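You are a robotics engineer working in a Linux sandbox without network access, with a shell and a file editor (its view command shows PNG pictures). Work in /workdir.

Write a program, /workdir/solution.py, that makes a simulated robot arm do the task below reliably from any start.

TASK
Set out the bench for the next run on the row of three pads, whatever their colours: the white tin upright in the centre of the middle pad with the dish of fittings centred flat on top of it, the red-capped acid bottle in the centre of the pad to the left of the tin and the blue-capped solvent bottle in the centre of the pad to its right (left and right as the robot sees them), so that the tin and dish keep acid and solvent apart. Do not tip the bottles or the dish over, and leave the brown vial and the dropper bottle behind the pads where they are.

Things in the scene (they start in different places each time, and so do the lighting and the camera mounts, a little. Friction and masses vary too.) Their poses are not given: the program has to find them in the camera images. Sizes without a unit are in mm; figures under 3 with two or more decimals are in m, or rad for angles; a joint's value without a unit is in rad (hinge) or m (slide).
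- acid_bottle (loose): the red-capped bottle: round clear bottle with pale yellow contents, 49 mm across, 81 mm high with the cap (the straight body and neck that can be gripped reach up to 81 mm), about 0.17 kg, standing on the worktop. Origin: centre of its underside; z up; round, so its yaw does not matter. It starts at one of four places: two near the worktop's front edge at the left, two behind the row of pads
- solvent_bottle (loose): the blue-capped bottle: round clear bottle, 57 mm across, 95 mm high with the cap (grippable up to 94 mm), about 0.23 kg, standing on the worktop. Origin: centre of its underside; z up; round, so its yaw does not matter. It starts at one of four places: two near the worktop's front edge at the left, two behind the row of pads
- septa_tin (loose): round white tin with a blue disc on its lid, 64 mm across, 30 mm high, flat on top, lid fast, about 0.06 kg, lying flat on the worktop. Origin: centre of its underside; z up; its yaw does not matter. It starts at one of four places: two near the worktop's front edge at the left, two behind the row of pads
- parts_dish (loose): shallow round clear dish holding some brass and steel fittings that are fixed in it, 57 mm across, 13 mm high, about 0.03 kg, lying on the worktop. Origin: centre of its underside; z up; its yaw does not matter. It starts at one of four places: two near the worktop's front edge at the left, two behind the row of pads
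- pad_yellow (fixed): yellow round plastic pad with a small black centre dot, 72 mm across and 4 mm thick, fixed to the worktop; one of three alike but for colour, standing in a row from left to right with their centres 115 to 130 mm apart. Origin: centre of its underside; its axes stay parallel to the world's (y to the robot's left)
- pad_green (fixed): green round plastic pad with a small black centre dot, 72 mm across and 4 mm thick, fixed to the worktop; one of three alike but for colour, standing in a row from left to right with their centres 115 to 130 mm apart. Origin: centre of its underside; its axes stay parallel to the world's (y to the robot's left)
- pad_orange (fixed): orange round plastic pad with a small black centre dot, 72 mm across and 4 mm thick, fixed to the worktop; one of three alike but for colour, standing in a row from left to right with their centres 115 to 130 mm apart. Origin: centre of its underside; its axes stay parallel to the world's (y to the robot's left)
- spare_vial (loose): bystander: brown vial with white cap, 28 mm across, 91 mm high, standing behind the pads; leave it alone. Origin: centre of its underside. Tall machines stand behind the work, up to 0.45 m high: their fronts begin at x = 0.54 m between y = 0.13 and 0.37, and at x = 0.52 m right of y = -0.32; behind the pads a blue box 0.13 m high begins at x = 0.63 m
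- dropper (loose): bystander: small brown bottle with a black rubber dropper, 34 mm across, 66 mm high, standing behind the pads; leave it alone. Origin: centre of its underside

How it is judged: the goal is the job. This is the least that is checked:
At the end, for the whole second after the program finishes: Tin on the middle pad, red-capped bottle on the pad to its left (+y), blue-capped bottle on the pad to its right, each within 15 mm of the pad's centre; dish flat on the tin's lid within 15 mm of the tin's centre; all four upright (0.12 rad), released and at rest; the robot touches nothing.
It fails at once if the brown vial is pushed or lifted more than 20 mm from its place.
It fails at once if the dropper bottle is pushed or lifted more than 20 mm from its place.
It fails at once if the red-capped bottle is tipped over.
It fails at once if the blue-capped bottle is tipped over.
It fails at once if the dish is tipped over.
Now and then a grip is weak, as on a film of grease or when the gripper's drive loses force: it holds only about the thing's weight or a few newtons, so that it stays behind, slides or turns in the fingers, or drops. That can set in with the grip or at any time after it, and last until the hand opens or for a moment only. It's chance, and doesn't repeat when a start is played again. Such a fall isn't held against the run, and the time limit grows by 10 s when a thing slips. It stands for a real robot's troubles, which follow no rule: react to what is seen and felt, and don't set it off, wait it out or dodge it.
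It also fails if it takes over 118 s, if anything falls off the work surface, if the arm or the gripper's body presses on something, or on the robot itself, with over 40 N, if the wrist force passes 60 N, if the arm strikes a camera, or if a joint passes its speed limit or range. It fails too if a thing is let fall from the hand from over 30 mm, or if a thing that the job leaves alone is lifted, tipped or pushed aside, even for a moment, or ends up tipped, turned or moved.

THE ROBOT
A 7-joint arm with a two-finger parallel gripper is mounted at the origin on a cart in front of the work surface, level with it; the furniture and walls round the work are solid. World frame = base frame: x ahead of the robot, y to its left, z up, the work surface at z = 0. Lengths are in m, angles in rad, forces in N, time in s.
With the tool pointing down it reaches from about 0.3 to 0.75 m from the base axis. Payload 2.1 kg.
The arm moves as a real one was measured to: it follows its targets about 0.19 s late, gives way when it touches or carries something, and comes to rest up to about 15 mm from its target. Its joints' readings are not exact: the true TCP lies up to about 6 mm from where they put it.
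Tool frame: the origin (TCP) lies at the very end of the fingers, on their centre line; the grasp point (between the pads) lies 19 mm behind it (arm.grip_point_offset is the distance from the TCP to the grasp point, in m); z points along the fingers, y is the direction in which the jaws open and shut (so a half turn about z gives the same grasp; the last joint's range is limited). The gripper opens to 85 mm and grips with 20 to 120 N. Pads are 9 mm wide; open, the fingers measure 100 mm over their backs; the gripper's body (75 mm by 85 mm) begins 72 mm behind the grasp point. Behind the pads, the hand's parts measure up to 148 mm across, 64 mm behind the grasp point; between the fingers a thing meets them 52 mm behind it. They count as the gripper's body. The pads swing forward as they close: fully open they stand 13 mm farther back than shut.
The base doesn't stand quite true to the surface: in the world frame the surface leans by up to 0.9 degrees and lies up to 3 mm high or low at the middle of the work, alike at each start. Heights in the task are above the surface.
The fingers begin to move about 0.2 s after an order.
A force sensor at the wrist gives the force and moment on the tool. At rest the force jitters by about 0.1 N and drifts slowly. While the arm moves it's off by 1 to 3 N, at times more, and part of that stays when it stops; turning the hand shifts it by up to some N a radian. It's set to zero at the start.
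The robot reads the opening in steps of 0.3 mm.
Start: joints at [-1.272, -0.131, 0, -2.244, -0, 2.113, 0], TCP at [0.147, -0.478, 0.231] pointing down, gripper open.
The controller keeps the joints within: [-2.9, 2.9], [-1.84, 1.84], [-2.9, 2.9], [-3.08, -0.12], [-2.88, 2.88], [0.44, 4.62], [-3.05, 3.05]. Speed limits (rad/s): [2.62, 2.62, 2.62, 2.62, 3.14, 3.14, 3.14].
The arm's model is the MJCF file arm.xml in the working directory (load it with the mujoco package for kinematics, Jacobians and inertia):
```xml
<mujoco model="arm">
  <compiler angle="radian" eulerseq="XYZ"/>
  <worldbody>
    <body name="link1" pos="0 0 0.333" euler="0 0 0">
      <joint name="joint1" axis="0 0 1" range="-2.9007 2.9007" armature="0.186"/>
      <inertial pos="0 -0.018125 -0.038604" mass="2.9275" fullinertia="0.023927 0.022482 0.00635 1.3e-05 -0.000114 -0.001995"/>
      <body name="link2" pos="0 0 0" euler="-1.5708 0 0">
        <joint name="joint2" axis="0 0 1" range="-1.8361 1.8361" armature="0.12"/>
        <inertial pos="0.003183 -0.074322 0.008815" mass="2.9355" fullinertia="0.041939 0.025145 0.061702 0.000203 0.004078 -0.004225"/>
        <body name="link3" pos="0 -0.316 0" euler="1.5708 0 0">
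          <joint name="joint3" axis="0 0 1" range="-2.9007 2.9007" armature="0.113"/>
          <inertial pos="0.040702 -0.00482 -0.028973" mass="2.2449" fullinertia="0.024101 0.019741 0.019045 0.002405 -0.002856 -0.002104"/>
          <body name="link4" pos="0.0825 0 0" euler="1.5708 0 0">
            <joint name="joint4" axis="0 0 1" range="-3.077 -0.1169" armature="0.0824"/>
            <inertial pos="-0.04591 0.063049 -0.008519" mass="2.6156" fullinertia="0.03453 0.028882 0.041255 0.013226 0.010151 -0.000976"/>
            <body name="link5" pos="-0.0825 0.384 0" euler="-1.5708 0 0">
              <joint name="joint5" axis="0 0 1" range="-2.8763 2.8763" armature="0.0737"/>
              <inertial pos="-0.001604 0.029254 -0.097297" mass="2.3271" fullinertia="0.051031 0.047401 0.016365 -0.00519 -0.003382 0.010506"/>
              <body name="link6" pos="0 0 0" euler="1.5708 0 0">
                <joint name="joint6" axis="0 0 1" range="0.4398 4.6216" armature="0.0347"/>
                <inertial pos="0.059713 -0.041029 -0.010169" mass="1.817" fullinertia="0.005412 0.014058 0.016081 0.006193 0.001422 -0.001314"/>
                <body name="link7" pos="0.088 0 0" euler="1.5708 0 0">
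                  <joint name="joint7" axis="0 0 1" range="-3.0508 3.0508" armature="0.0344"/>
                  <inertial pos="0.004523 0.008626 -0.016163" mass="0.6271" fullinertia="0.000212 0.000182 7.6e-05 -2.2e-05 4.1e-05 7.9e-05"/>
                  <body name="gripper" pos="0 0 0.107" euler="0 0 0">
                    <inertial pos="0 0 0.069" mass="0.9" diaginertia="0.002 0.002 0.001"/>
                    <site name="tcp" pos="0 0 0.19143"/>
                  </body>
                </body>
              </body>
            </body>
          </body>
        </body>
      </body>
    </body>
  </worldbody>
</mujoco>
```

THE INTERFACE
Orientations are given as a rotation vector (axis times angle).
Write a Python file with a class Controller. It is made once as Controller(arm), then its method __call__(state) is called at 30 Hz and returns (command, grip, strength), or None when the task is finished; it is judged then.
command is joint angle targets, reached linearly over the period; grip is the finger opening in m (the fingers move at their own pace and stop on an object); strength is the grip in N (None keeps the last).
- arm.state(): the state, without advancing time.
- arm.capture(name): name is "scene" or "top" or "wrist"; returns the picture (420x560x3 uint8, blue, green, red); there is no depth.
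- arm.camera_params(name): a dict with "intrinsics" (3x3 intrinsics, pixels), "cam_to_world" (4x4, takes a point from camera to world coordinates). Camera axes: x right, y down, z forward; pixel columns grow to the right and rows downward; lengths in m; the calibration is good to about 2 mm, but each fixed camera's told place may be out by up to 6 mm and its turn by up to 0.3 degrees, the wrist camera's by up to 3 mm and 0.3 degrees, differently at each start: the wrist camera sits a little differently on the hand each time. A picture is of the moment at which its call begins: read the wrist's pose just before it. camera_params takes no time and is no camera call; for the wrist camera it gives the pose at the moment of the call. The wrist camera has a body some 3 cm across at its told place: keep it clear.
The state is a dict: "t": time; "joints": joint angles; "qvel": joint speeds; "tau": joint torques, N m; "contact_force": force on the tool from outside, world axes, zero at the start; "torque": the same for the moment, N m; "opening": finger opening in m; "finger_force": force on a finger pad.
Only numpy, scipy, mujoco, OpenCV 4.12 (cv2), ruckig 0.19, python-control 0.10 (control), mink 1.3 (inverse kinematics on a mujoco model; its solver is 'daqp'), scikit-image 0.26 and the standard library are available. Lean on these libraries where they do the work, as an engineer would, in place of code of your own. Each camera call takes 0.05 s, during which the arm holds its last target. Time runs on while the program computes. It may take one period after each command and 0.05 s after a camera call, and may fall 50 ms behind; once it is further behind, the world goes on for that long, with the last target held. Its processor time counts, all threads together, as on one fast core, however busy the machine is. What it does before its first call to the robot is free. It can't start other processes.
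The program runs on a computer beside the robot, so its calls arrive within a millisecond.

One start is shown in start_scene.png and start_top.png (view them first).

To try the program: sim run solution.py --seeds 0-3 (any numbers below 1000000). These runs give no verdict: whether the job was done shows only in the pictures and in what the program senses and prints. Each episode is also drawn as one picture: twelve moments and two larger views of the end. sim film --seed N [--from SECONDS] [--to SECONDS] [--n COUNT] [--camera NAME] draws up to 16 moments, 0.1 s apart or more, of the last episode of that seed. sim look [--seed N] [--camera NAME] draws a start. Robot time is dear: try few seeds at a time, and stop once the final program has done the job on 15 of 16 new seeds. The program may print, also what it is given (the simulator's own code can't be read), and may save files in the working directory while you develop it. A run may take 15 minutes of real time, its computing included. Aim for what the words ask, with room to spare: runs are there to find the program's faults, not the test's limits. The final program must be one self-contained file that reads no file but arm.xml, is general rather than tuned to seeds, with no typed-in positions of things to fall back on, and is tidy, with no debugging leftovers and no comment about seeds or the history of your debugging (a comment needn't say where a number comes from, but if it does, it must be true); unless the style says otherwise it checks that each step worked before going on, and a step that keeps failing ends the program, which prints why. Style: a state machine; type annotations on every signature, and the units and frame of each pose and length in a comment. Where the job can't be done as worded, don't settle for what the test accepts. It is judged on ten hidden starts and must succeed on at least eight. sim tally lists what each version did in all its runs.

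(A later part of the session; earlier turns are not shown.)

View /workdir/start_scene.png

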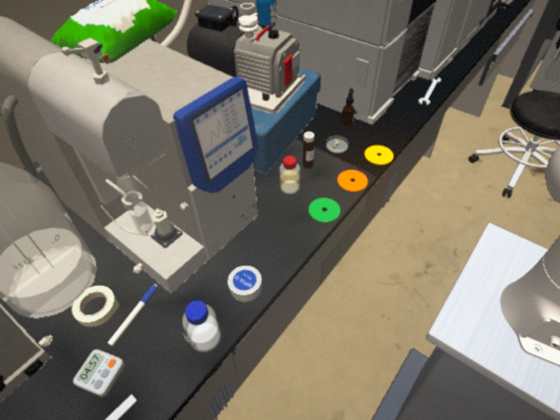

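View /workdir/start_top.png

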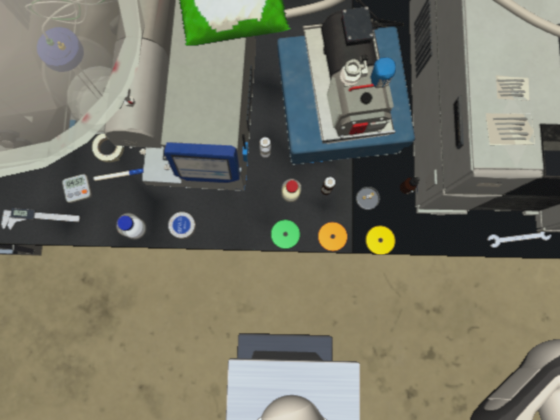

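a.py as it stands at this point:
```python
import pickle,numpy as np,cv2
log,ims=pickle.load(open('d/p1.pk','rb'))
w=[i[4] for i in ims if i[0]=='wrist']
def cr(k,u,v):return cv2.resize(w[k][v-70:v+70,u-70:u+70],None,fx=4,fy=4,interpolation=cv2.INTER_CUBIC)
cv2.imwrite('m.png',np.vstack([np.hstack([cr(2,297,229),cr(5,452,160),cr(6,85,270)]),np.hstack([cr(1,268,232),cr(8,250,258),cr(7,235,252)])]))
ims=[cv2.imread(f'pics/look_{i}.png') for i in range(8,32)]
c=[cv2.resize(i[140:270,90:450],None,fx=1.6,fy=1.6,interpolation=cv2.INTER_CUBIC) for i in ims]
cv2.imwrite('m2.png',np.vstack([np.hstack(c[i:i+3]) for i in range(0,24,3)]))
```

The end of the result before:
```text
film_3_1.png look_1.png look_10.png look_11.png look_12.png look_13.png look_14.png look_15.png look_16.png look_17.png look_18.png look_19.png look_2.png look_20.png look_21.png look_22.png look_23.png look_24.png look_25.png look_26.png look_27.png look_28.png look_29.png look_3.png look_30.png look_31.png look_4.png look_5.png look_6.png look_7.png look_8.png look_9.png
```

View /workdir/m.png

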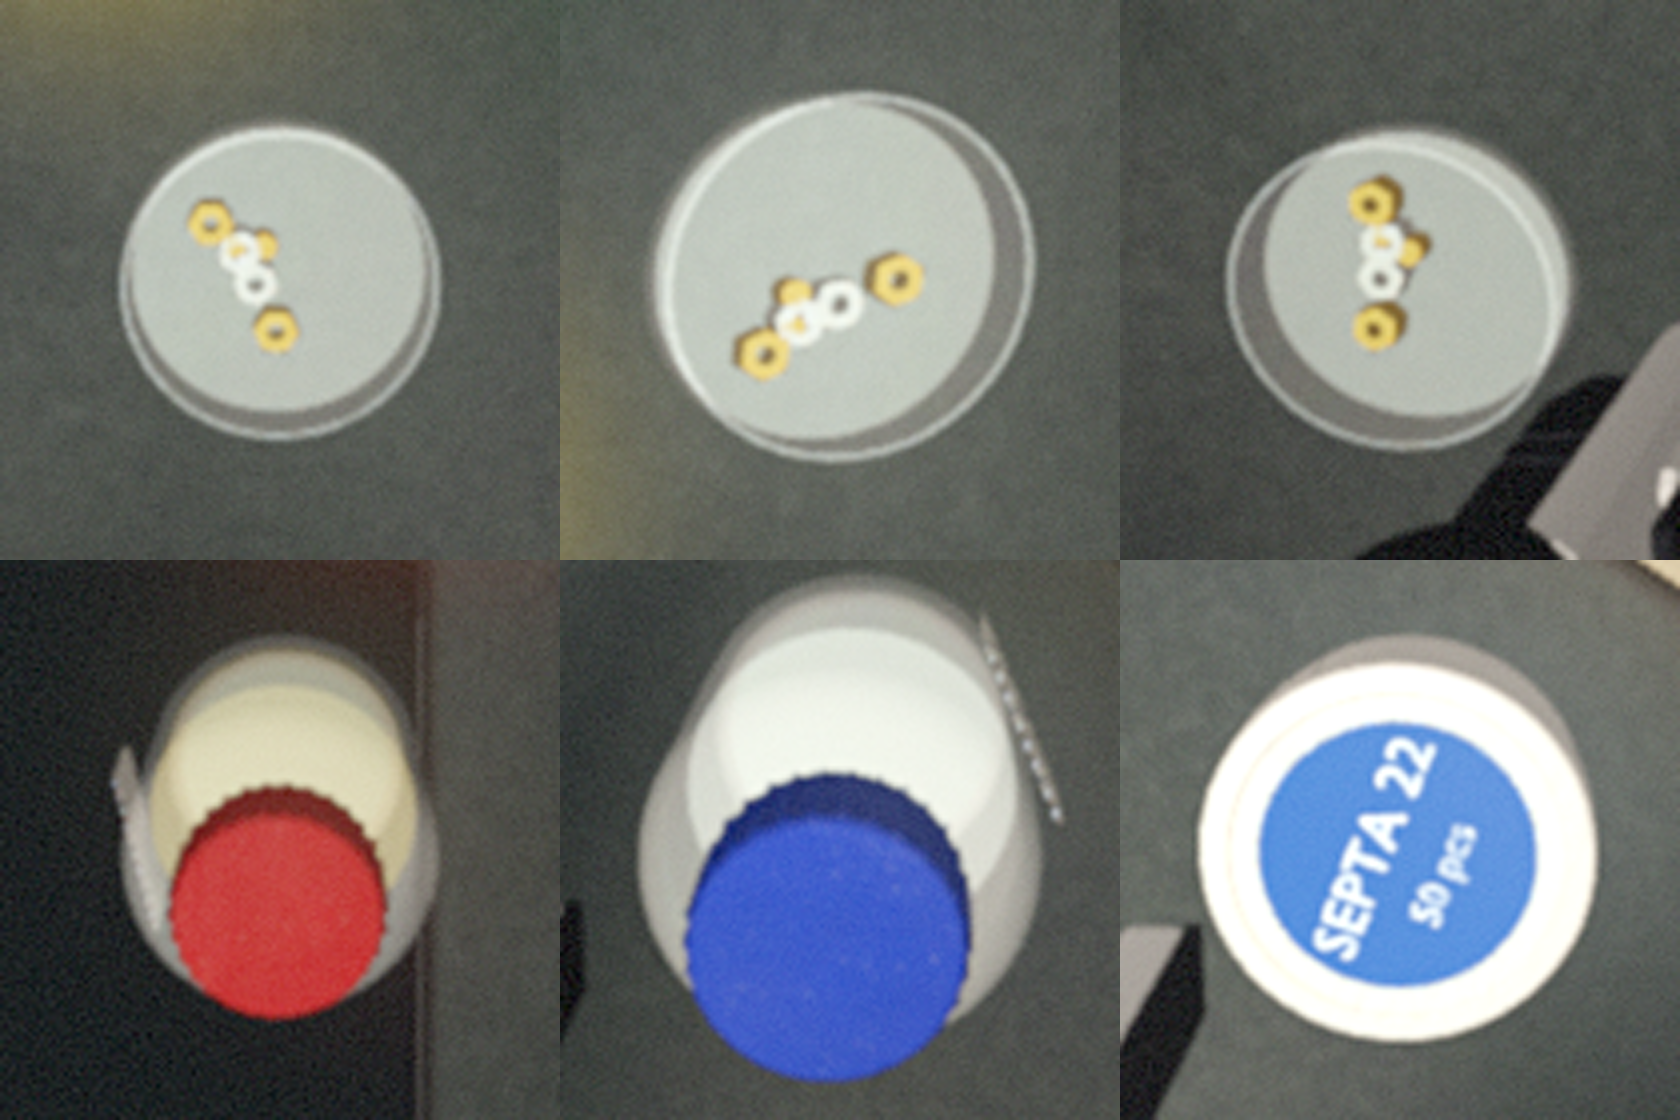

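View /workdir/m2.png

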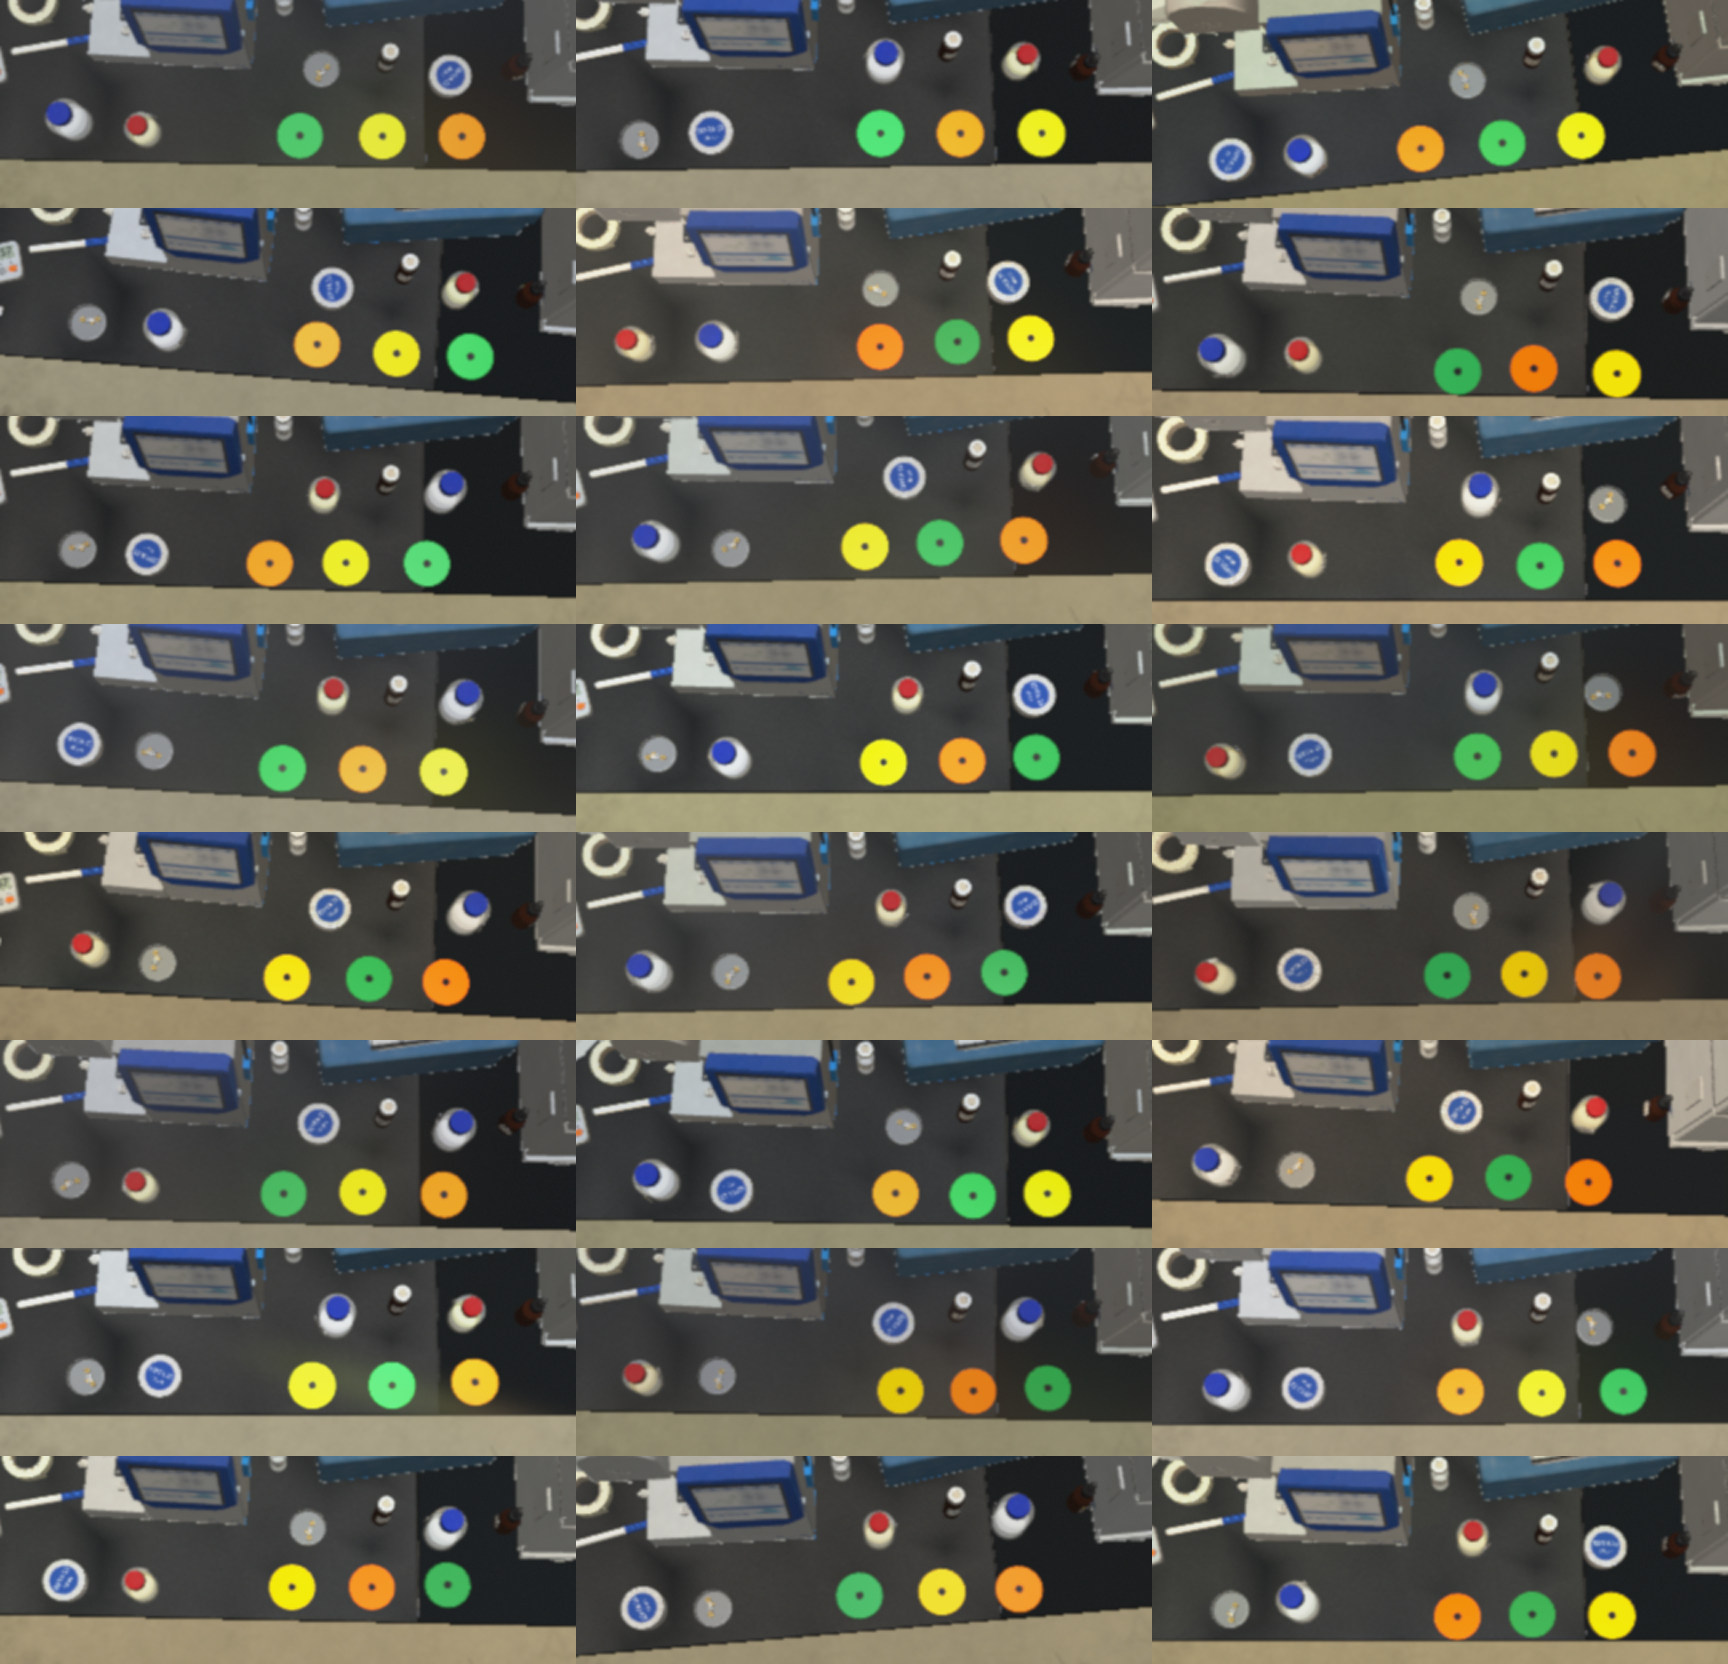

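```bash
cd /workdir; cat > solution.py <<'E'
"""Sets out the bench: tin and dish on the middle pad, acid to its left, solvent to its right.

The top camera gives a coarse map, the wrist camera the exact place of each thing and pad.
Things are carried just above the worktop, and are watched in the hand on the way.

Units: m, rad, s and N unless a comment says otherwise. "World" is the arm's base frame
(x ahead, y left, z up). A Point is (x, y, z) in the world. A Pose is the TCP's Point and the
heading of the tool's x axis about world z, with the tool pointing straight down.
"""
from __future__ import annotations

from collections import Counter
from dataclasses import dataclass, replace
from enum import Enum, auto
from functools import cache
from itertools import permutations
from typing import Any, Callable, Generator, Optional, Sequence

import cv2
import mink
import mujoco
import numpy as np
from ruckig import InputParameter, Ruckig, Trajectory
from scipy.interpolate import CubicSpline
from scipy.ndimage import gaussian_filter1d, grey_closing
from scipy.optimize import least_squares

cv2.setNumThreads(1)

Array = np.ndarray
Point = np.ndarray
Pose = np.ndarray
Feature = Callable[[Array], Array]  # float BGR picture -> one channel, in grey levels

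PERIOD = 1 / 30         # s
OPEN = 0.085            # m, the jaws' full opening
STRENGTH = 40.0         # N
HOVER = 0.125           # m, TCP above the worktop while the empty hand travels
LIFT = 0.016            # m, a carried thing's underside above the worktop
SIDE_MARGIN = 0.014     # m, kept beside a thing that is passed
TOP_MARGIN = 0.014      # m, kept above a thing that is crossed
USUAL_YAW = -0.75       # rad, world; keeps the camera and link 7's lug off the machines
TRAVEL_SPEED = 0.30     # m/s, empty hand
CARRY_SPEED = 0.15      # m/s
NEAR_SPEED = 0.08       # m/s, fingers round a thing
TOUCH_SPEED = 0.018     # m/s, feeling for a surface
TOUCH_FORCE = 4.0       # N, rise in upward force that counts as touching down
BUMP_FORCE = 14.0       # N, change in force that stops a free move
TOLERANCE = 0.007       # m, farther than this from its goal a thing is placed again
SLIP_SHIFT = 0.002      # m, apparent shift in the hand that counts as a slip
MAX_TRIES = 5           # grasps of one thing
SEARCH_AREA = np.array([[0.40, -0.31], [0.62, 0.50]])  # m, world xy corners of the free worktop


class Failure(Exception):
    """A step that cannot be made to work; it ends the program."""


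# ---------------------------------------------------------------- the things


def vivid(bgr: Array) -> Array:
    return np.maximum(bgr[..., 1], bgr[..., 2]) - bgr[..., 0]


def red(bgr: Array) -> Array:
    return np.maximum(bgr[..., 2] - bgr[..., 1] - np.abs(bgr[..., 1] - bgr[..., 0]), 0)


def deep_blue(bgr: Array) -> Array:
    return np.maximum(bgr[..., 0] - np.maximum(bgr[..., 1], bgr[..., 2]), 0)


def blue(bgr: Array) -> Array:
    return bgr[..., 0] - bgr[..., 2]


def white(bgr: Array) -> Array:
    return np.minimum(np.minimum(bgr[..., 0], bgr[..., 1]), bgr[..., 2])


def brown(bgr: Array) -> Array:
    return (bgr[..., 2] - bgr[..., 1]) * (bgr[..., 2] < 110)


@dataclass(frozen=True)
class Kind:
    """An upright round thing, known by its mark: a level disc that stands out in a feature."""

    name: str
    radius: float              # m
    height: float              # m
    feature: Feature
    mark_radius: float         # m
    mark_height: float         # m, above the underside
    grip_height: float = 0.0   # m, TCP above the underside when gripped
    contrast: float = 12.0     # grey levels, the least step round the mark


PAD = Kind("pad", 0.036, 0.004, vivid, 0.036, 0.004)
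ACID = Kind("acid bottle", 0.0245, 0.081, red, 0.0147, 0.081, 0.022)
SOLVENT = Kind("solvent bottle", 0.0285, 0.095, deep_blue, 0.0178, 0.095, 0.035)
TIN = Kind("tin", 0.032, 0.030, blue, 0.0225, 0.030, 0.004)
DISH = Kind("dish", 0.0285, 0.013, white, 0.0277, 0.001, -0.003)
VIAL = Kind("vial", 0.014, 0.091, white, 0.013, 0.091)
DROPPER = Kind("dropper bottle", 0.017, 0.066, brown, 0.017, 0.025, contrast=1.0)
TIN_LID = replace(TIN, feature=white, mark_radius=TIN.radius)
LOOSE = (SOLVENT, TIN, DISH, ACID)
PAD_OF = {ACID: 0, TIN: 1, DISH: 1, SOLVENT: 2}  # pads are counted from the left


def up(height: float) -> Point:
    """World vector of `height` m straight up."""
    return np.array([0.0, 0.0, height])


def apart(a: Array, b: Array) -> float:
    """Level distance in m between two world points or poses."""
    return float(np.hypot(a[0] - b[0], a[1] - b[1]))


# ---------------------------------------------------------------- seeing


@dataclass(frozen=True)
class View:
    """A picture and the camera it was taken with."""

    picture: Array
    intrinsics: Array     # 3x3, px
    cam_to_world: Array   # 4x4, m

    def project(self, points: Array) -> Array:
        """Pixels (column, row) of world points."""
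        local = (points - self.cam_to_world[:3, 3]) @ self.cam_to_world[:3, :3]
        pixels = local @ self.intrinsics.T
        return pixels[..., :2] / pixels[..., 2:]

    def sample(self, feature: Feature, xy: Array, z: float) -> Array:
        """The feature at a 2-D array of world points `xy` on the level plane at world `z`."""
        pixels = self.project(np.dstack([xy, np.full(xy.shape[:2], z)])).astype(np.float32)
        return feature(cv2.remap(self.picture.astype(np.float32), pixels, None,
                                 cv2.INTER_LINEAR, borderMode=cv2.BORDER_REPLICATE))


def spokes(count: int) -> Array:
    """Unit vectors evenly spread round a circle."""
    angles = np.arange(count) * 2 * np.pi / count
    return np.c_[np.cos(angles), np.sin(angles)]


def grid(low: Array, high: Array, step: float) -> Array:
    """World xy points `step` m apart between two corners, indexed [x, y]."""
    axes = [np.arange(a, b + step / 2, step) for a, b in zip(low, high)]
    return np.dstack(np.meshgrid(*axes, indexing="ij"))


def search(view: View, kind: Kind, area: Array, floor: float,
           taken: Sequence[Point] = ()) -> Optional[Point]:
    """Underside of the best match to a mark within `area` (world xy corners), if there is one.

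    The thing is taken to stand at world z `floor`, and clear of the `taken` points.
    """
    step, band, rim = 0.0015, 0.0035, 30  # m per cell; m each side of the edge; border cells
    cells = grid(area[0] - rim * step, area[1] + rim * step, step)
    plane = cv2.GaussianBlur(view.sample(kind.feature, cells, floor + kind.mark_height), (3, 3), 0)
    cells = cells[rim:-rim, rim:-rim]
    rows, columns = cells.shape[:2]

    def ring(radius: float) -> Array:
        offsets = rim + np.rint(spokes(16) * radius / step).astype(int)
        return np.dstack([plane[i:i + rows, j:j + columns] for i, j in offsets])

    steps = np.sort(ring(kind.mark_radius - band) - ring(kind.mark_radius + band))
    score = steps[..., 2:8].mean(axis=-1)  # the weaker half: only a whole circle scores
    for point in taken:
        score[np.linalg.norm(cells - point[:2], axis=-1) < kind.radius + 0.028] = 0
    best = np.unravel_index(score.argmax(), score.shape)
    return np.r_[cells[best], floor] if score[best] > kind.contrast else None


def fit(view: View, kind: Kind, guess: Point) -> Optional[Point]:
    """Underside of a thing within a few mm of `guess`; its mark's size tells its height."""
    directions = spokes(72)
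    radii = kind.mark_radius + np.linspace(-0.004, 0.004, 41)  # m
    mark = guess + up(kind.mark_height)
    profiles = view.sample(kind.feature, mark[:2] + directions[:, None] * radii[:, None], mark[2])
    fall = -gaussian_filter1d(profiles, 2.5, axis=1, order=1)
    clear = fall.max(axis=1) > kind.contrast / 10
    if clear.mean() < 0.5:
        return None
    edge = (directions * radii[fall.argmax(axis=1), None])[clear]
    circle = least_squares(lambda c: np.linalg.norm(edge - c[:2], axis=1) - c[2],
                           [0.0, 0.0, kind.mark_radius], loss="cauchy", f_scale=0.0004)
    if np.sum(np.abs(circle.fun) < 0.0008) < 0.5 * len(directions):
        return None
    eye = view.cam_to_world[:3, 3]
    ray = mark + np.r_[circle.x[:2], 0.0] - eye
    return eye + ray * kind.mark_radius / circle.x[2] - up(kind.mark_height)


def locate(view: View, kind: Kind, guess: Point, reach: float) -> Optional[Point]:
    """Underside of a thing that stands within `reach` m of `guess`, from a close view."""
    found = search(view, kind, guess[:2] + np.array([[-reach], [reach]]), guess[2])
    for _ in range(2):
        found = None if found is None else fit(view, kind, found)
    return found


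def survey(view: View) -> tuple[list[Point], dict[Kind, Point]]:
    """Rough undersides of the pads (left first) and of the things, from the top camera."""
    taken: list[Point] = []
    for kind in (PAD, PAD, PAD, TIN_LID, SOLVENT, ACID, DISH, VIAL, DROPPER):
        found = search(view, kind, SEARCH_AREA, 0.0, taken)
        if found is None:
            raise Failure(f"the top camera does not show the {kind.name}")
        taken.append(found)
    pads = sorted(taken[:3], key=lambda pad: -pad[1])
    if not all(0.105 < apart(a, b) < 0.14 for a, b in zip(pads, pads[1:])):
        raise Failure("the pads seen do not stand in a row")
    return pads, dict(zip((TIN, SOLVENT, ACID, DISH, VIAL, DROPPER), taken[3:]))


# ---------------------------------------------------------------- keeping clear

# The hand as upright columns: x, y and radius in the tool frame, lower end above the TCP (m).
HAND = np.array([
    [0.0, 0.046, 0.007, 0.0], [0.0, -0.046, 0.007, 0.0],        # fingertips
    [0.0, 0.050, 0.016, 0.035], [0.0, -0.050, 0.016, 0.035],    # fingers
    [0.0, 0.054, 0.020, 0.060], [0.0, -0.054, 0.020, 0.060],    # knuckles
    [0.0, 0.0, 0.050, 0.085],                                   # body and wrist
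    [-0.066, 0.009, 0.022, 0.150],                              # wrist camera
    [0.043, 0.043, 0.030, 0.190],                               # lug on link 7
])
# The machines and the blue box: front x, least y, greatest y (world) and height (m).
MACHINES = np.array([[0.54, 0.13, 0.37, 0.45], [0.52, -1.0, -0.32, 0.45], [0.63, -0.32, 0.05, 0.13]])


def tool_rotation(yaw: float) -> Array:
    """Tool-to-world rotation of a downward tool whose x axis has heading `yaw`."""
    c, s = np.cos(yaw), np.sin(yaw)
    return np.array([[c, s, 0.0], [s, -c, 0.0], [0.0, 0.0, -1.0]])


class Clearance:
    """Room round the hand at one yaw, with or without a load, among standing things.

    The methods take an array of TCP places (world xy); heights are above the worktop, in m.
    """

    def __init__(self, yaw: float, things: dict[Kind, Point], load: Optional[Kind]) -> None:
        self.columns = HAND if load is None else np.vstack(
            [HAND, [0.0, 0.0, load.radius, -load.grip_height]])
        self.offsets = self.columns[:, :2] @ tool_rotation(yaw)[:2, :2].T  # m, world axes
        # Rows of world x, world y, radius and top (m).
        self.posts = np.array([[*at[:2], kind.radius, kind.height + max(at[2], 0.0)]
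                               for kind, at in things.items() if kind != load])

    def _gaps(self, xy: Array) -> Array:
        """Level gaps in m, indexed [..., column, post]."""
        delta = (xy[..., None, :] + self.offsets)[..., None, :] - self.posts[:, :2]
        return np.hypot(delta[..., 0], delta[..., 1]) - self.columns[:, 2:3] - self.posts[:, 2]

    def _crossing_heights(self) -> Array:
        """TCP heights at which each column clears each post's top."""
        return self.posts[:, 3] + TOP_MARGIN - self.columns[:, 3:4]

    def least_height(self, xy: Array) -> Array:
        """The TCP height needed to cross whatever is too near to be passed."""
        return np.where(self._gaps(xy) < SIDE_MARGIN, self._crossing_heights(), 0).max((-1, -2))

    def to_things(self, xy: Array, height: float) -> Array:
        """The least level gap to a thing with the TCP at `height`."""
        return np.where(self._crossing_heights() > height, self._gaps(xy), 1.0).min((-1, -2))

    def to_machines(self, xy: Array, height: float) -> Array:
        """The least level gap to a machine with the TCP at `height`."""
        centres = (xy[..., None, :] + self.offsets)[..., None, :]
        x, y = centres[..., 0], centres[..., 1]
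        front, right, left, top = MACHINES.T
        gaps = np.hypot(np.maximum(front - x, 0), y - np.clip(y, right, left)) - self.columns[:, 2:3]
        return np.where(top + TOP_MARGIN - self.columns[:, 3:4] > height, gaps, 1.0).min((-1, -2))


def best_yaw(kind: Kind, things: dict[Kind, Point], goal: Point) -> float:
    """World yaw that leaves the hand most room both at a thing's place and at its goal."""
    ends = np.array([things[kind][:2], goal[:2]])
    others = {other: at for other, at in things.items()
              if other != kind and not (kind == DISH and other == TIN)}

    def merit(yaw: float) -> float:
        room = Clearance(yaw, others, None)
        gaps = np.r_[room.to_things(ends, kind.grip_height),
                     room.to_machines(ends, kind.grip_height) + 0.01]
        return -np.exp(-gaps / 0.012).sum() - 0.02 * (yaw - USUAL_YAW) ** 2

    return max(np.arange(-1.65, 0.01, 0.15), key=merit)


def plan_carry(kind: Kind, things: dict[Kind, Point], goal: Point,
               yaw: float) -> tuple[Point, float]:
    """The corner (world xy) of the two-legged route to `goal` that keeps a load lowest, and its cost."""
    start, step = things[kind][:2], 0.005  # m, world; m per cell
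    low = np.minimum(start, goal[:2]) - [0.005, 0.02]  # no nearer the worktop's edge than the ends
    high = np.maximum(start, goal[:2]) + [0.06, 0.02]
    cells = grid(low, high, step)
    room = Clearance(yaw, things, kind)
    height = kind.grip_height + LIFT
    cost = (1 + np.maximum(room.least_height(cells) - height, 0) * kind.height * 1500
            + np.clip(1 - room.to_things(cells, height) / 0.035, 0, 1)
            + np.maximum(0.01 - room.to_machines(cells, height), 0) * 3000)
    corners = cells[::2, ::2].reshape(-1, 2)
    total = np.zeros(len(corners))
    for end in (start, goal[:2]):
        leg = np.rint((np.linspace(corners, end, 50) - low) / step).astype(int)
        total += cost[leg[..., 0], leg[..., 1]].mean(axis=0) * np.linalg.norm(corners - end, axis=1)
    return corners[total.argmin()], float(total.min())


def plan_order(todo: Sequence[Kind], things: dict[Kind, Point],
               goals: dict[Kind, Point]) -> list[Kind]:
    """The order of moves, tin before dish, in which least has to be lifted over other things."""
    @cache
    def cost(kind: Kind, moved: frozenset[Kind]) -> float:
        scene = things | {other: goals[other] for other in moved}
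        return plan_carry(kind, scene, goals[kind], USUAL_YAW)[1]

    orders = [order for order in permutations(todo)
              if TIN not in order or DISH not in order or order.index(TIN) < order.index(DISH)]
    return list(min(orders, key=lambda order: sum(
        cost(kind, frozenset(order[:i])) for i, kind in enumerate(order))))


def carry_poses(corners: Sequence[Array], floors: tuple[float, float], least: float,
                room: Clearance, yaw: float) -> list[Pose]:
    """Poses along a route (world xy corners), `least` m above the worktop and higher where needed.

    `floors` are the world z of the worktop at the route's two ends.
    """
    legs = [np.linspace(a, b, 2 + int(apart(a, b) / 0.003)) for a, b in zip(corners, corners[1:])]
    xy = np.vstack(legs)
    floor = np.linspace(*floors, len(xy))
    height = grey_closing(np.maximum(room.least_height(xy), least), size=21, mode="nearest")
    bends = set(np.cumsum([len(leg) for leg in legs]) - 1)
    poses = []
    for i in range(len(xy)):
        before, after = height[max(i - 1, 0)], height[min(i + 1, len(xy) - 1)]
        levels = [max(before, height[i]), max(after, height[i])]
        if i == 0 or i in bends or max(levels) > height[i]:
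            poses += [np.r_[xy[i], floor[i] + level, yaw] for level in levels]
    return poses


# ---------------------------------------------------------------- moving


class Servo:
    """Turns TCP paths into joint targets, making up for the arm's lag and joint friction."""

    LAG = np.array([0.14, 0.19, 0.15, 0.19, 0.15, 0.14, 0.16])               # s
    INERTIA = np.array([0.010, 0.018, 0.010, 0.014, 0.008, 0.010, 0.006])    # s^2
    FRICTION = np.array([0.009, 0.017, 0.0, 0.019, 0.0, 0.015, 0.013])       # rad
    GAIN, INTEGRAL_GAIN = 1.3, 2.0  # 1, 1/s
    BLEND = 0.2                     # s, overlap of successive legs

    def __init__(self, joints: Array) -> None:
        model = mujoco.MjModel.from_xml_path("arm.xml")
        self.limits = model.jnt_range + [0.03, -0.03]  # rad
        self.planned, self.measured = mink.Configuration(model), mink.Configuration(model)
        self.tcp_task = mink.FrameTask("tcp", "site", position_cost=1.0, orientation_cost=1.0)
        self.elbow_task = mink.PostureTask(model, cost=[0, 0, 0.05, 0, 0, 0, 0])
        self.elbow_task.set_target(np.zeros(7))
        self.trim = np.zeros(7)  # rad
        self.hold(joints)

    def pose_at(self, joints: Array) -> Pose:
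        self.measured.update(joints)
        frame = self.measured.get_transform_frame_to_world("tcp", "site").as_matrix()
        return np.r_[frame[:3, 3], np.arctan2(frame[1, 0], frame[0, 0])]

    def hold(self, joints: Array) -> None:
        """Drops the present path and stays at `joints`."""
        self.planned.update(joints)
        self.goal = self.pose_at(joints)
        self.path = CubicSpline([0.0, 1.0], [joints, joints])
        self.start_time, self.duration = 0.0, 0.0

    def _solve(self, pose: Pose) -> Array:
        self.tcp_task.set_target(mink.SE3.from_rotation_and_translation(
            mink.SO3.from_matrix(tool_rotation(pose[3])), pose[:3]))
        for _ in range(2):
            self.planned.integrate_inplace(mink.solve_ik(
                self.planned, [self.tcp_task, self.elbow_task], 1.0, "daqp", 1e-6), 1.0)
        return self.planned.q

    def plan(self, poses: Sequence[Pose], speed: float) -> None:
        """Lays a path of straight, blended legs through `poses` at up to `speed` m/s."""
        legs, begin, end = [], 0.0, 0.1
        origin = self.goal
        for pose in poses:
            change = pose - self.goal
            length = max(np.linalg.norm(change[:3]), 0.2 * abs(change[3]))  # m
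            if length < 1e-4:
                continue
            order, profile = InputParameter(1), Trajectory(1)
            order.target_position, order.max_velocity = [length], [speed]
            order.max_acceleration, order.max_jerk = [0.7], [4.0]  # m/s^2, m/s^3
            Ruckig(1).calculate(order, profile)
            legs.append((begin, profile, change / length))
            end = max(end, begin + profile.duration)
            begin += profile.duration - min(self.BLEND, profile.duration / 2)
            self.goal = pose
        times = np.linspace(0, end, 3 + int(end / 0.08))
        joints = [self._solve(origin + sum(
            direction * profile.at_time(np.clip(t - begin, 0, profile.duration))[0][0]
            for begin, profile, direction in legs)) for t in times]
        self.path, self.duration = CubicSpline(times, joints, bc_type="clamped"), end

    def command(self, now: float, joints: Array) -> Array:
        """Joint targets for the period that begins at `now`."""
        t = np.clip(now - self.start_time - 2 * PERIOD, 0, self.duration)
        ahead = min(now - self.start_time, self.duration)
        error = self.path(t) - joints
        rate = self.path(ahead, 1)
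        acceleration = self.path(ahead, 2) * (ahead < self.duration)
        self.trim = np.clip(self.trim + self.INTEGRAL_GAIN * PERIOD * error, -0.02, 0.02)
        target = (self.path(ahead) + self.LAG * rate + self.INERTIA * acceleration
                  + self.FRICTION * np.tanh((rate + 4 * error) / 0.015)
                  + self.GAIN * error + self.trim)
        return np.clip(target, *self.limits.T)


def finger_setback(opening: float) -> float:
    """How far in m the fingertips stand behind the TCP at an opening in m."""
    link, shut = 0.057, -0.103  # m; sine of the link's angle with the jaws shut
    return link * (np.sqrt(1 - shut ** 2) - np.sqrt(1 - (shut + opening / 2 / link) ** 2))


# ---------------------------------------------------------------- the job


class State(Enum):
    SURVEY = auto()
    SIGHT_PADS = auto()
    CHOOSE = auto()
    APPROACH = auto()
    GRASP = auto()
    CARRY = auto()
    SET_DOWN = auto()
    RECOVER = auto()
    RELEASE = auto()
    INSPECT = auto()
    FINAL_CHECK = auto()
    DONE = auto()


Step = Generator[None, None, Any]      # yields once per control period
Phase = Generator[None, None, State]   # a state's work; returns the next state


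class Controller:
    """The state machine; each state is the method of the same name."""

    def __init__(self, arm: Any) -> None:
        self.arm = arm
        self.sensed = arm.state()
        self.servo = Servo(self.sensed["joints"])
        self.grip = OPEN                        # m, ordered opening
        self.pads: list[Point] = []             # undersides, left first
        self.things: dict[Kind, Point] = {}     # undersides
        self.todo = list(LOOSE)
        self.tries: Counter[Kind] = Counter()
        self.kind = TIN                         # the thing being moved
        self.yaw = USUAL_YAW                    # rad, world; the hand's for this move
        self.hang = np.zeros(3)                 # m, world axes; from the TCP to the load's underside
        self.held_opening = 0.0                 # m, as the load was gripped
        self.held_view: Optional[View] = None   # as the load was gripped
        self.watched_at = 0.0                   # s
        self.slipped = False
        self.machine = self.run()

    def __call__(self, state: dict[str, Any]) -> Optional[tuple[Array, float, float]]:
        self.sensed = state
        try:
            next(self.machine)
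        except StopIteration:
            return None
        fresh = self.arm.state()
        return self.servo.command(fresh["t"], fresh["joints"]), self.grip, STRENGTH

    def run(self) -> Step:
        state = State.SURVEY
        try:
            while state is not State.DONE:
                state = yield from getattr(self, state.name.lower())()
            self.report("the bench is set out")
        except Failure as failure:
            self.report(f"giving up in {state.name}: {failure}")

    def report(self, text: str) -> None:
        print(f"{self.sensed['t']:5.1f} s: {text}")

    # ------------------------------------------------------------ senses

    @property
    def pose(self) -> Pose:
        return self.servo.pose_at(self.sensed["joints"])

    @property
    def floor(self) -> float:
        """World z of the worktop at the middle pad."""
        return self.pads[1][2]

    def look(self, camera: str = "wrist") -> View:
        params = self.arm.camera_params(camera)
        return View(self.arm.capture(camera), params["intrinsics"], params["cam_to_world"])

    def find(self, kind: Kind, guess: Point, reach: float) -> Step:
        """Returns a thing's underside as seen from the wrist, or None after three pictures."""
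        for _ in range(3):
            found = locate(self.look(), kind, guess, reach)
            yield
            if found is not None:
                return found
        return None

    def goal_of(self, kind: Kind) -> Point:
        """Where a thing's underside belongs."""
        if kind == DISH and TIN not in self.todo:
            return self.things[TIN] + up(TIN.height)
        return self.pads[PAD_OF[kind]] + up(PAD.height + (TIN.height if kind == DISH else 0))

    def scene(self) -> dict[Kind, Point]:
        """The things' undersides, with z counted from the worktop instead of the world's origin."""
        return {kind: at - up(self.floor) for kind, at in self.things.items()}

    def load_slipped(self) -> bool:
        """Whether the load has moved in the hand, by the jaws' opening and the wrist camera."""
        if not self.slipped and abs(self.sensed["opening"] - self.held_opening) > 0.003:
            self.slipped = True
        if not self.slipped and self.sensed["t"] > self.watched_at + 0.14:
            self.watched_at = self.sensed["t"]
            self.slipped = self.shift_in_hand(self.arm.capture("wrist")) > SLIP_SHIFT
        return self.slipped

    def shift_in_hand(self, picture: Array) -> float:
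        """Apparent shift in m of the load's mark since it was gripped."""
        return 0.0

    # ------------------------------------------------------------ motions

    def wait(self, seconds: float) -> Step:
        end = self.sensed["t"] + seconds
        while self.sensed["t"] < end:
            yield

    def halt(self) -> None:
        self.servo.hold(self.sensed["joints"] + 0.08 * self.sensed["qvel"])

    def move(self, poses: Sequence[Pose], speed: float, settle: float = 0.0,
             stop: Optional[Callable[[], bool]] = None) -> Step:
        """Follows `poses`, then waits up to `settle` s to come to rest on the last.

        Returns False if `stop` or a bump cut the move short.
        """
        self.servo.plan(poses, speed)
        self.sensed = self.arm.state()
        self.servo.start_time = self.sensed["t"]
        end = self.servo.start_time + self.servo.duration
        rest_force = self.sensed["contact_force"]
        while self.sensed["t"] < end or (self.sensed["t"] < end + settle and not self.settled()):
            force = self.sensed["contact_force"]
            bumped = np.linalg.norm(force) > np.linalg.norm(rest_force) + BUMP_FORCE
            if bumped:
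                self.report("stopped by a bump")
            if bumped or (stop is not None and stop()):
                self.sensed = self.arm.state()
                self.halt()
                return False
            yield
        return True

    def settled(self) -> bool:
        return (np.linalg.norm((self.pose - self.servo.goal)[:3]) < 0.001
                and np.abs(self.sensed["qvel"]).max() < 0.02)

    def at_height(self, z: float) -> Pose:
        """The present goal pose moved to world `z`."""
        return np.r_[self.servo.goal[:2], z, self.servo.goal[3]]

    def touch_down(self, lowest: float, speed: float = TOUCH_SPEED) -> Step:
        """Lowers the TCP until it is pushed back, to world z `lowest` at most; returns whether it was."""
        forces = []
        for _ in range(3):
            forces.append(self.sensed["contact_force"][2])
            yield
        rest = np.mean(forces)

        def pushed() -> bool:
            forces.append(self.sensed["contact_force"][2])
            return min(forces[-2:]) > rest + TOUCH_FORCE

        if (yield from self.move([self.at_height(lowest)], speed, stop=pushed)):
            return False
        self.servo.hold(self.sensed["joints"])
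        return True

    def travel(self, above: Point, yaw: float) -> Step:
        """Takes the empty hand to hover over a point, swinging wide of the machines."""
        for _ in range(2):
            start = self.at_height(max(self.servo.goal[2], self.floor + HOVER))
            goal = np.r_[above[:2], self.floor + HOVER, yaw]
            rooms = [Clearance(end[3], self.things, None) for end in (start, goal)]

            def gap(*corners: Pose) -> float:
                xy = np.vstack([np.linspace(a[:2], b[:2], 20) for a, b in zip(corners, corners[1:])])
                return min(room.to_machines(xy, HOVER).min() for room in rooms)

            wanted = min(gap(start, start), gap(goal, goal), 0.025) - 0.003  # m
            routes = [[goal]] + [[(start + goal) / 2 - [swing, 0, 0, 0], goal]
                                 for swing in (0.03, 0.06, 0.09, 0.12)]
            route = next((r for r in routes if gap(start, *r) >= wanted), routes[-1])
            if (yield from self.move([start, *route], TRAVEL_SPEED, settle=0.5)):
                return
        raise Failure("the hand's way is blocked")

    def work_jaws(self, opening: float) -> Step:
        """Orders an opening in m and waits until the fingers stand still."""
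        self.grip = opening
        yield from self.wait(0.3)
        readings = []
        while len(readings) < 45 and (len(readings) < 4 or np.ptp(readings[-4:]) > 0.0005):
            readings.append(self.sensed["opening"])
            yield

    # ------------------------------------------------------------ states

    def survey(self) -> Phase:
        """Maps the bench from the top camera."""
        for attempts_left in (2, 1, 0):
            try:
                self.pads, self.things = survey(self.look("top"))
                break
            except Failure:
                if not attempts_left:
                    raise
                yield
        return State.SIGHT_PADS

    def sight_pads(self) -> Phase:
        """Measures each pad from the wrist and shifts the map by the top camera's error."""
        shifts = []
        for i in (2, 1, 0):
            guess = self.pads[i] + (shifts[-1] if shifts else 0)
            yield from self.travel(guess, USUAL_YAW)
            found = yield from self.find(PAD, guess, 0.04)
            if found is None:
                raise Failure("the wrist camera does not show a pad")
            shifts.append(found - self.pads[i])
            self.pads[i] = found
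        self.things = {kind: at + np.mean(shifts, axis=0) for kind, at in self.things.items()}
        return State.CHOOSE

    def choose(self) -> Phase:
        """Picks the next thing to move and the hand's yaw for it."""
        if not self.todo:
            return State.FINAL_CHECK
        goals = {kind: self.goal_of(kind) - up(self.floor) for kind in self.todo}
        self.kind = plan_order(self.todo, self.scene(), goals)[0]
        self.yaw = best_yaw(self.kind, self.scene(), goals[self.kind])
        self.tries[self.kind] += 1
        if self.tries[self.kind] > MAX_TRIES:
            raise Failure(f"the {self.kind.name} is not in place after {MAX_TRIES} tries")
        yield
        return State.APPROACH

    def approach(self) -> Phase:
        """Looks at the thing from above, then from close by, and lowers the open hand round it."""
        kind = self.kind
        yield from self.travel(self.things[kind], self.yaw)
        found = yield from self.find(kind, self.things[kind], 0.04)
        if found is None:
            raise Failure(f"the {kind.name} is not standing where it was seen")
        close = np.r_[found + up(kind.height + 0.012), self.yaw]
        if not (yield from self.move([np.r_[close[:2], self.servo.goal[2:]], close],
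                                     CARRY_SPEED, settle=0.5)):
            return State.RELEASE
        closer = yield from self.find(kind, found, 0.008)
        self.things[kind] = found = found if closer is None else closer
        grasp = np.r_[found + up(kind.grip_height), self.yaw]
        if not (yield from self.move([np.r_[grasp[:2], self.servo.goal[2:]], grasp],
                                     NEAR_SPEED, settle=0.5)):
            return State.RELEASE
        if kind == DISH:  # too shallow to trust the camera's height: feel for what it stands on
            if (yield from self.touch_down(found[2] - finger_setback(OPEN) - 0.01)):
                found[2] = self.pose[2] + finger_setback(OPEN)
            yield from self.move([np.r_[found + up(kind.grip_height), self.yaw]], NEAR_SPEED, 0.6)
        return State.GRASP

    def grasp(self) -> Phase:
        """Closes the jaws, checks their opening and notes how the thing sits in them."""
        kind = self.kind
        yield from self.work_jaws(0.0)
        self.held_opening = self.sensed["opening"]
        if abs(self.held_opening - 2 * kind.radius) > 0.005:
            self.report(f"bad grip on the {kind.name}: jaws at {self.held_opening * 1e3:.0f} mm")
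            return State.RELEASE
        self.held_view = self.look()
        seen = locate(self.held_view, kind, self.things[kind], 0.006)
        if seen is not None:
            self.things[kind][:2] = seen[:2]
        self.hang = self.things[kind] - self.pose[:3]
        self.slipped = False
        return State.CARRY

    def carry(self) -> Phase:
        """Lifts the load and takes it to just above its goal, watching it all the way."""
        kind, scene = self.kind, self.scene()
        goal = self.goal_of(kind)
        corner, _ = plan_carry(kind, scene, goal, self.yaw)
        room = Clearance(self.yaw, scene, kind)
        least = kind.grip_height + LIFT
        start_floor = min(self.things[kind][2], self.floor + 0.01)
        floors = tuple(z - self.hang[2] - kind.grip_height
                       for z in (start_floor, self.pads[PAD_OF[kind]][2]))
        poses = carry_poses([self.servo.goal[:2], corner, (goal - self.hang)[:2]],
                            floors, least, room, self.yaw)

        def must_stop() -> bool:
            """A slipped load that is still held is first taken clear of what it is crossing."""
            return self.load_slipped() and (self.sensed["opening"] < 0.01 or
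                                            room.to_things(self.pose[:2], least) > 0.004)

        lifted = self.at_height(self.servo.goal[2] + LIFT)
        if not (yield from self.move([lifted], NEAR_SPEED, settle=0.2, stop=self.load_slipped)):
            return State.RECOVER
        if not (yield from self.move(poses, CARRY_SPEED, settle=0.6, stop=must_stop)):
            return State.RECOVER
        return State.SET_DOWN

    def set_down(self) -> Phase:
        """Lowers the load until its goal bears it."""
        resting = (self.goal_of(self.kind) - self.hang)[2]
        if self.servo.goal[2] > resting + 0.02 and not self.slipped:
            yield from self.move([self.at_height(resting + 0.01)], NEAR_SPEED, stop=self.load_slipped)
        if not (yield from self.touch_down(resting - 0.008)):
            self.report(f"felt no support under the {self.kind.name}")
        return State.RELEASE

    def recover(self) -> Phase:
        """After a slip or a bump, stands whatever is still held on the worktop below."""
        self.report(f"the {self.kind.name} " + ("slipped" if self.slipped else "met something"))
        if self.sensed["opening"] > 0.01:
            resting = min(self.things[self.kind][2], self.floor + 0.01) - self.hang[2]
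            yield from self.touch_down(resting - 0.005, 2 * TOUCH_SPEED)
        return State.RELEASE

    def release(self) -> Phase:
        """Opens the jaws and draws the hand straight up."""
        if self.grip < OPEN:
            yield from self.work_jaws(OPEN)
        if self.sensed["opening"] < OPEN - 0.004:
            raise Failure("the jaws do not open")
        if not (yield from self.move([self.at_height(self.floor + HOVER)], CARRY_SPEED, 0.3)):
            raise Failure("the hand is caught")
        return State.INSPECT

    def inspect(self) -> Phase:
        """Finds the thing just let go and decides whether it is in place."""
        kind, goal = self.kind, self.goal_of(self.kind)
        guess = np.r_[self.pose[:2], goal[2] if apart(self.pose, goal) < 0.03 else self.floor]
        found = yield from self.find(kind, guess, 0.06)
        if found is None and kind == DISH:
            found = guess
        if found is None:
            raise Failure(f"the {kind.name} is not standing where it was let go")
        self.things[kind] = found
        self.report(f"the {kind.name} is {apart(found, goal) * 1e3:.1f} mm from its goal")
        if apart(found, goal) < TOLERANCE:
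            self.todo.remove(kind)
        return State.CHOOSE

    def final_check(self) -> Phase:
        yield from self.travel(self.pads[1], USUAL_YAW)
        return State.DONE
E
cat > t_top.py <<'E'
import solution as S,pickle,glob,numpy as np,cv2,time
from scipy.spatial.transform import Rotation as Rot
from scipy.optimize import least_squares
np.set_printoptions(precision=0,suppress=True,linewidth=200)
p=pickle.load(open(sorted(glob.glob('d/p0*'))[1],'rb'))['top'][0]
K,C=p['intrinsics'],p['cam_to_world']
files=[f'pics/look_{i}.png' for i in list(range(1,7))+list(range(8,200))]
import os
out=[]
for f in files:
    if not os.path.exists(f):continue
    im=cv2.imread(f);h=cv2.cvtColor(im,cv2.COLOR_BGR2HSV)
    m=((h[...,1]>110)&(h[...,2]>130)&(h[...,0]>8)&(h[...,0]<80)).astype('u1');m[:190]=0;m[270:]=0
    n,l,st,c=cv2.connectedComponentsWithStats(m);c=sorted([c[i] for i in range(1,n) if 450<st[i,4]<900],key=lambda x:x[0])
    if len(c)!=3: print(f,'skip');continue
    P=np.array([[.462,.107,0],[.462,-.013,0],[.462,-.135,0]])
    def cam(x):
        T=C.copy();T[:3,:3]=C[:3,:3]@Rot.from_rotvec(x).as_matrix();return T
    x=least_squares(lambda x:(S.View(im,K,cam(x)).project(P)-c).ravel(),[0,0,0]).x
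    v=S.View(im,K,cam(x));t=time.process_time()
    try: pads,th=S.survey(v)
    except S.Failure as e: print(f,e);continue
    t1=time.process_time()
    goals={k:pads[S.PAD_OF[k]]+S.up(.004+(.03 if k==S.DISH else 0)) for k in S.LOOSE}
    o=S.plan_order(S.LOOSE,th,goals);t2=time.process_time()
    sc=dict(th);s=''
    for k in o:
        y=S.best_yaw(k,sc,goals[k]);cn,cost=S.plan_carry(k,sc,goals[k],y);room=S.Clearance(y,sc,k)
        ps=np.array(S.carry_poses([sc[k][:2],cn,goals[k][:2]],(0,0),k.grip_height+S.LIFT,room,y))
        r0=S.Clearance(y,{a:b for a,b in sc.items() if a!=k and not(k==S.DISH and a==S.TIN)},None);e=np.array([sc[k][:2],goals[k][:2]])
        s+=f' | {k.name[:4]} y{sc[k][1]:.2f} yaw{y:.2f} h{(ps[:,2].max()-k.grip_height)*1e3:.0f} g{r0.to_things(e,k.grip_height).min()*1e3:.0f} m{r0.to_machines(e,k.grip_height).min()*1e3:.0f}';sc[k]=goals[k]
    print(f[5:],f'{t1-t:.2f} {t2-t1:.2f}',th[S.VIAL][:2]*1e3,th[S.DROPPER][:2]*1e3,s)
    o=cv2.resize(im,None,fx=1.6,fy=1.6)
    for k,a in th.items():
        u=(v.project(a+S.up(k.mark_height))*1.6).astype(int);cv2.putText(o,k.name[:2],(u[0]-8,u[1]-20),0,.45,(0,255,255));cv2.circle(o,tuple(u),2,(255,0,255),-1)
    out.append(o[224:432,144:720])
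while len(out)%3:out.append(out[0]*0)
cv2.imwrite('m2.png',np.vstack([np.hstack(out[i:i+3]) for i in range(0,len(out),3)]))
E
python t_top.py
cat > a.py <<'E'
import solution as S,pickle,numpy as np,time
np.set_printoptions(precision=1,suppress=True)
log,ims=pickle.load(open('d/p1.pk','rb'))
G=[(S.PAD,.467,-.026),(S.PAD,.472,.093),(S.PAD,.472,-.15),(S.DISH,.56,.02),(S.ACID,.567,-.176),(S.TIN,.48,.287),(S.SOLVENT,.477,.40)]
for k,x,y in G:
  print(k.name)
  for n,st,T,p,im in ims:
    if n!='wrist' or np.hypot(T[0,3]-x,T[1,3]-y)>.14:continue
    t=time.process_time();r=S.locate(S.View(im,p['intrinsics'],p['cam_to_world']),k,np.array([x+.01,y,0]),.04)
    print('  ',T[:3,3]*1e3,None if r is None else r*1e3,round(time.process_time()-t,3))
E
python a.py
```

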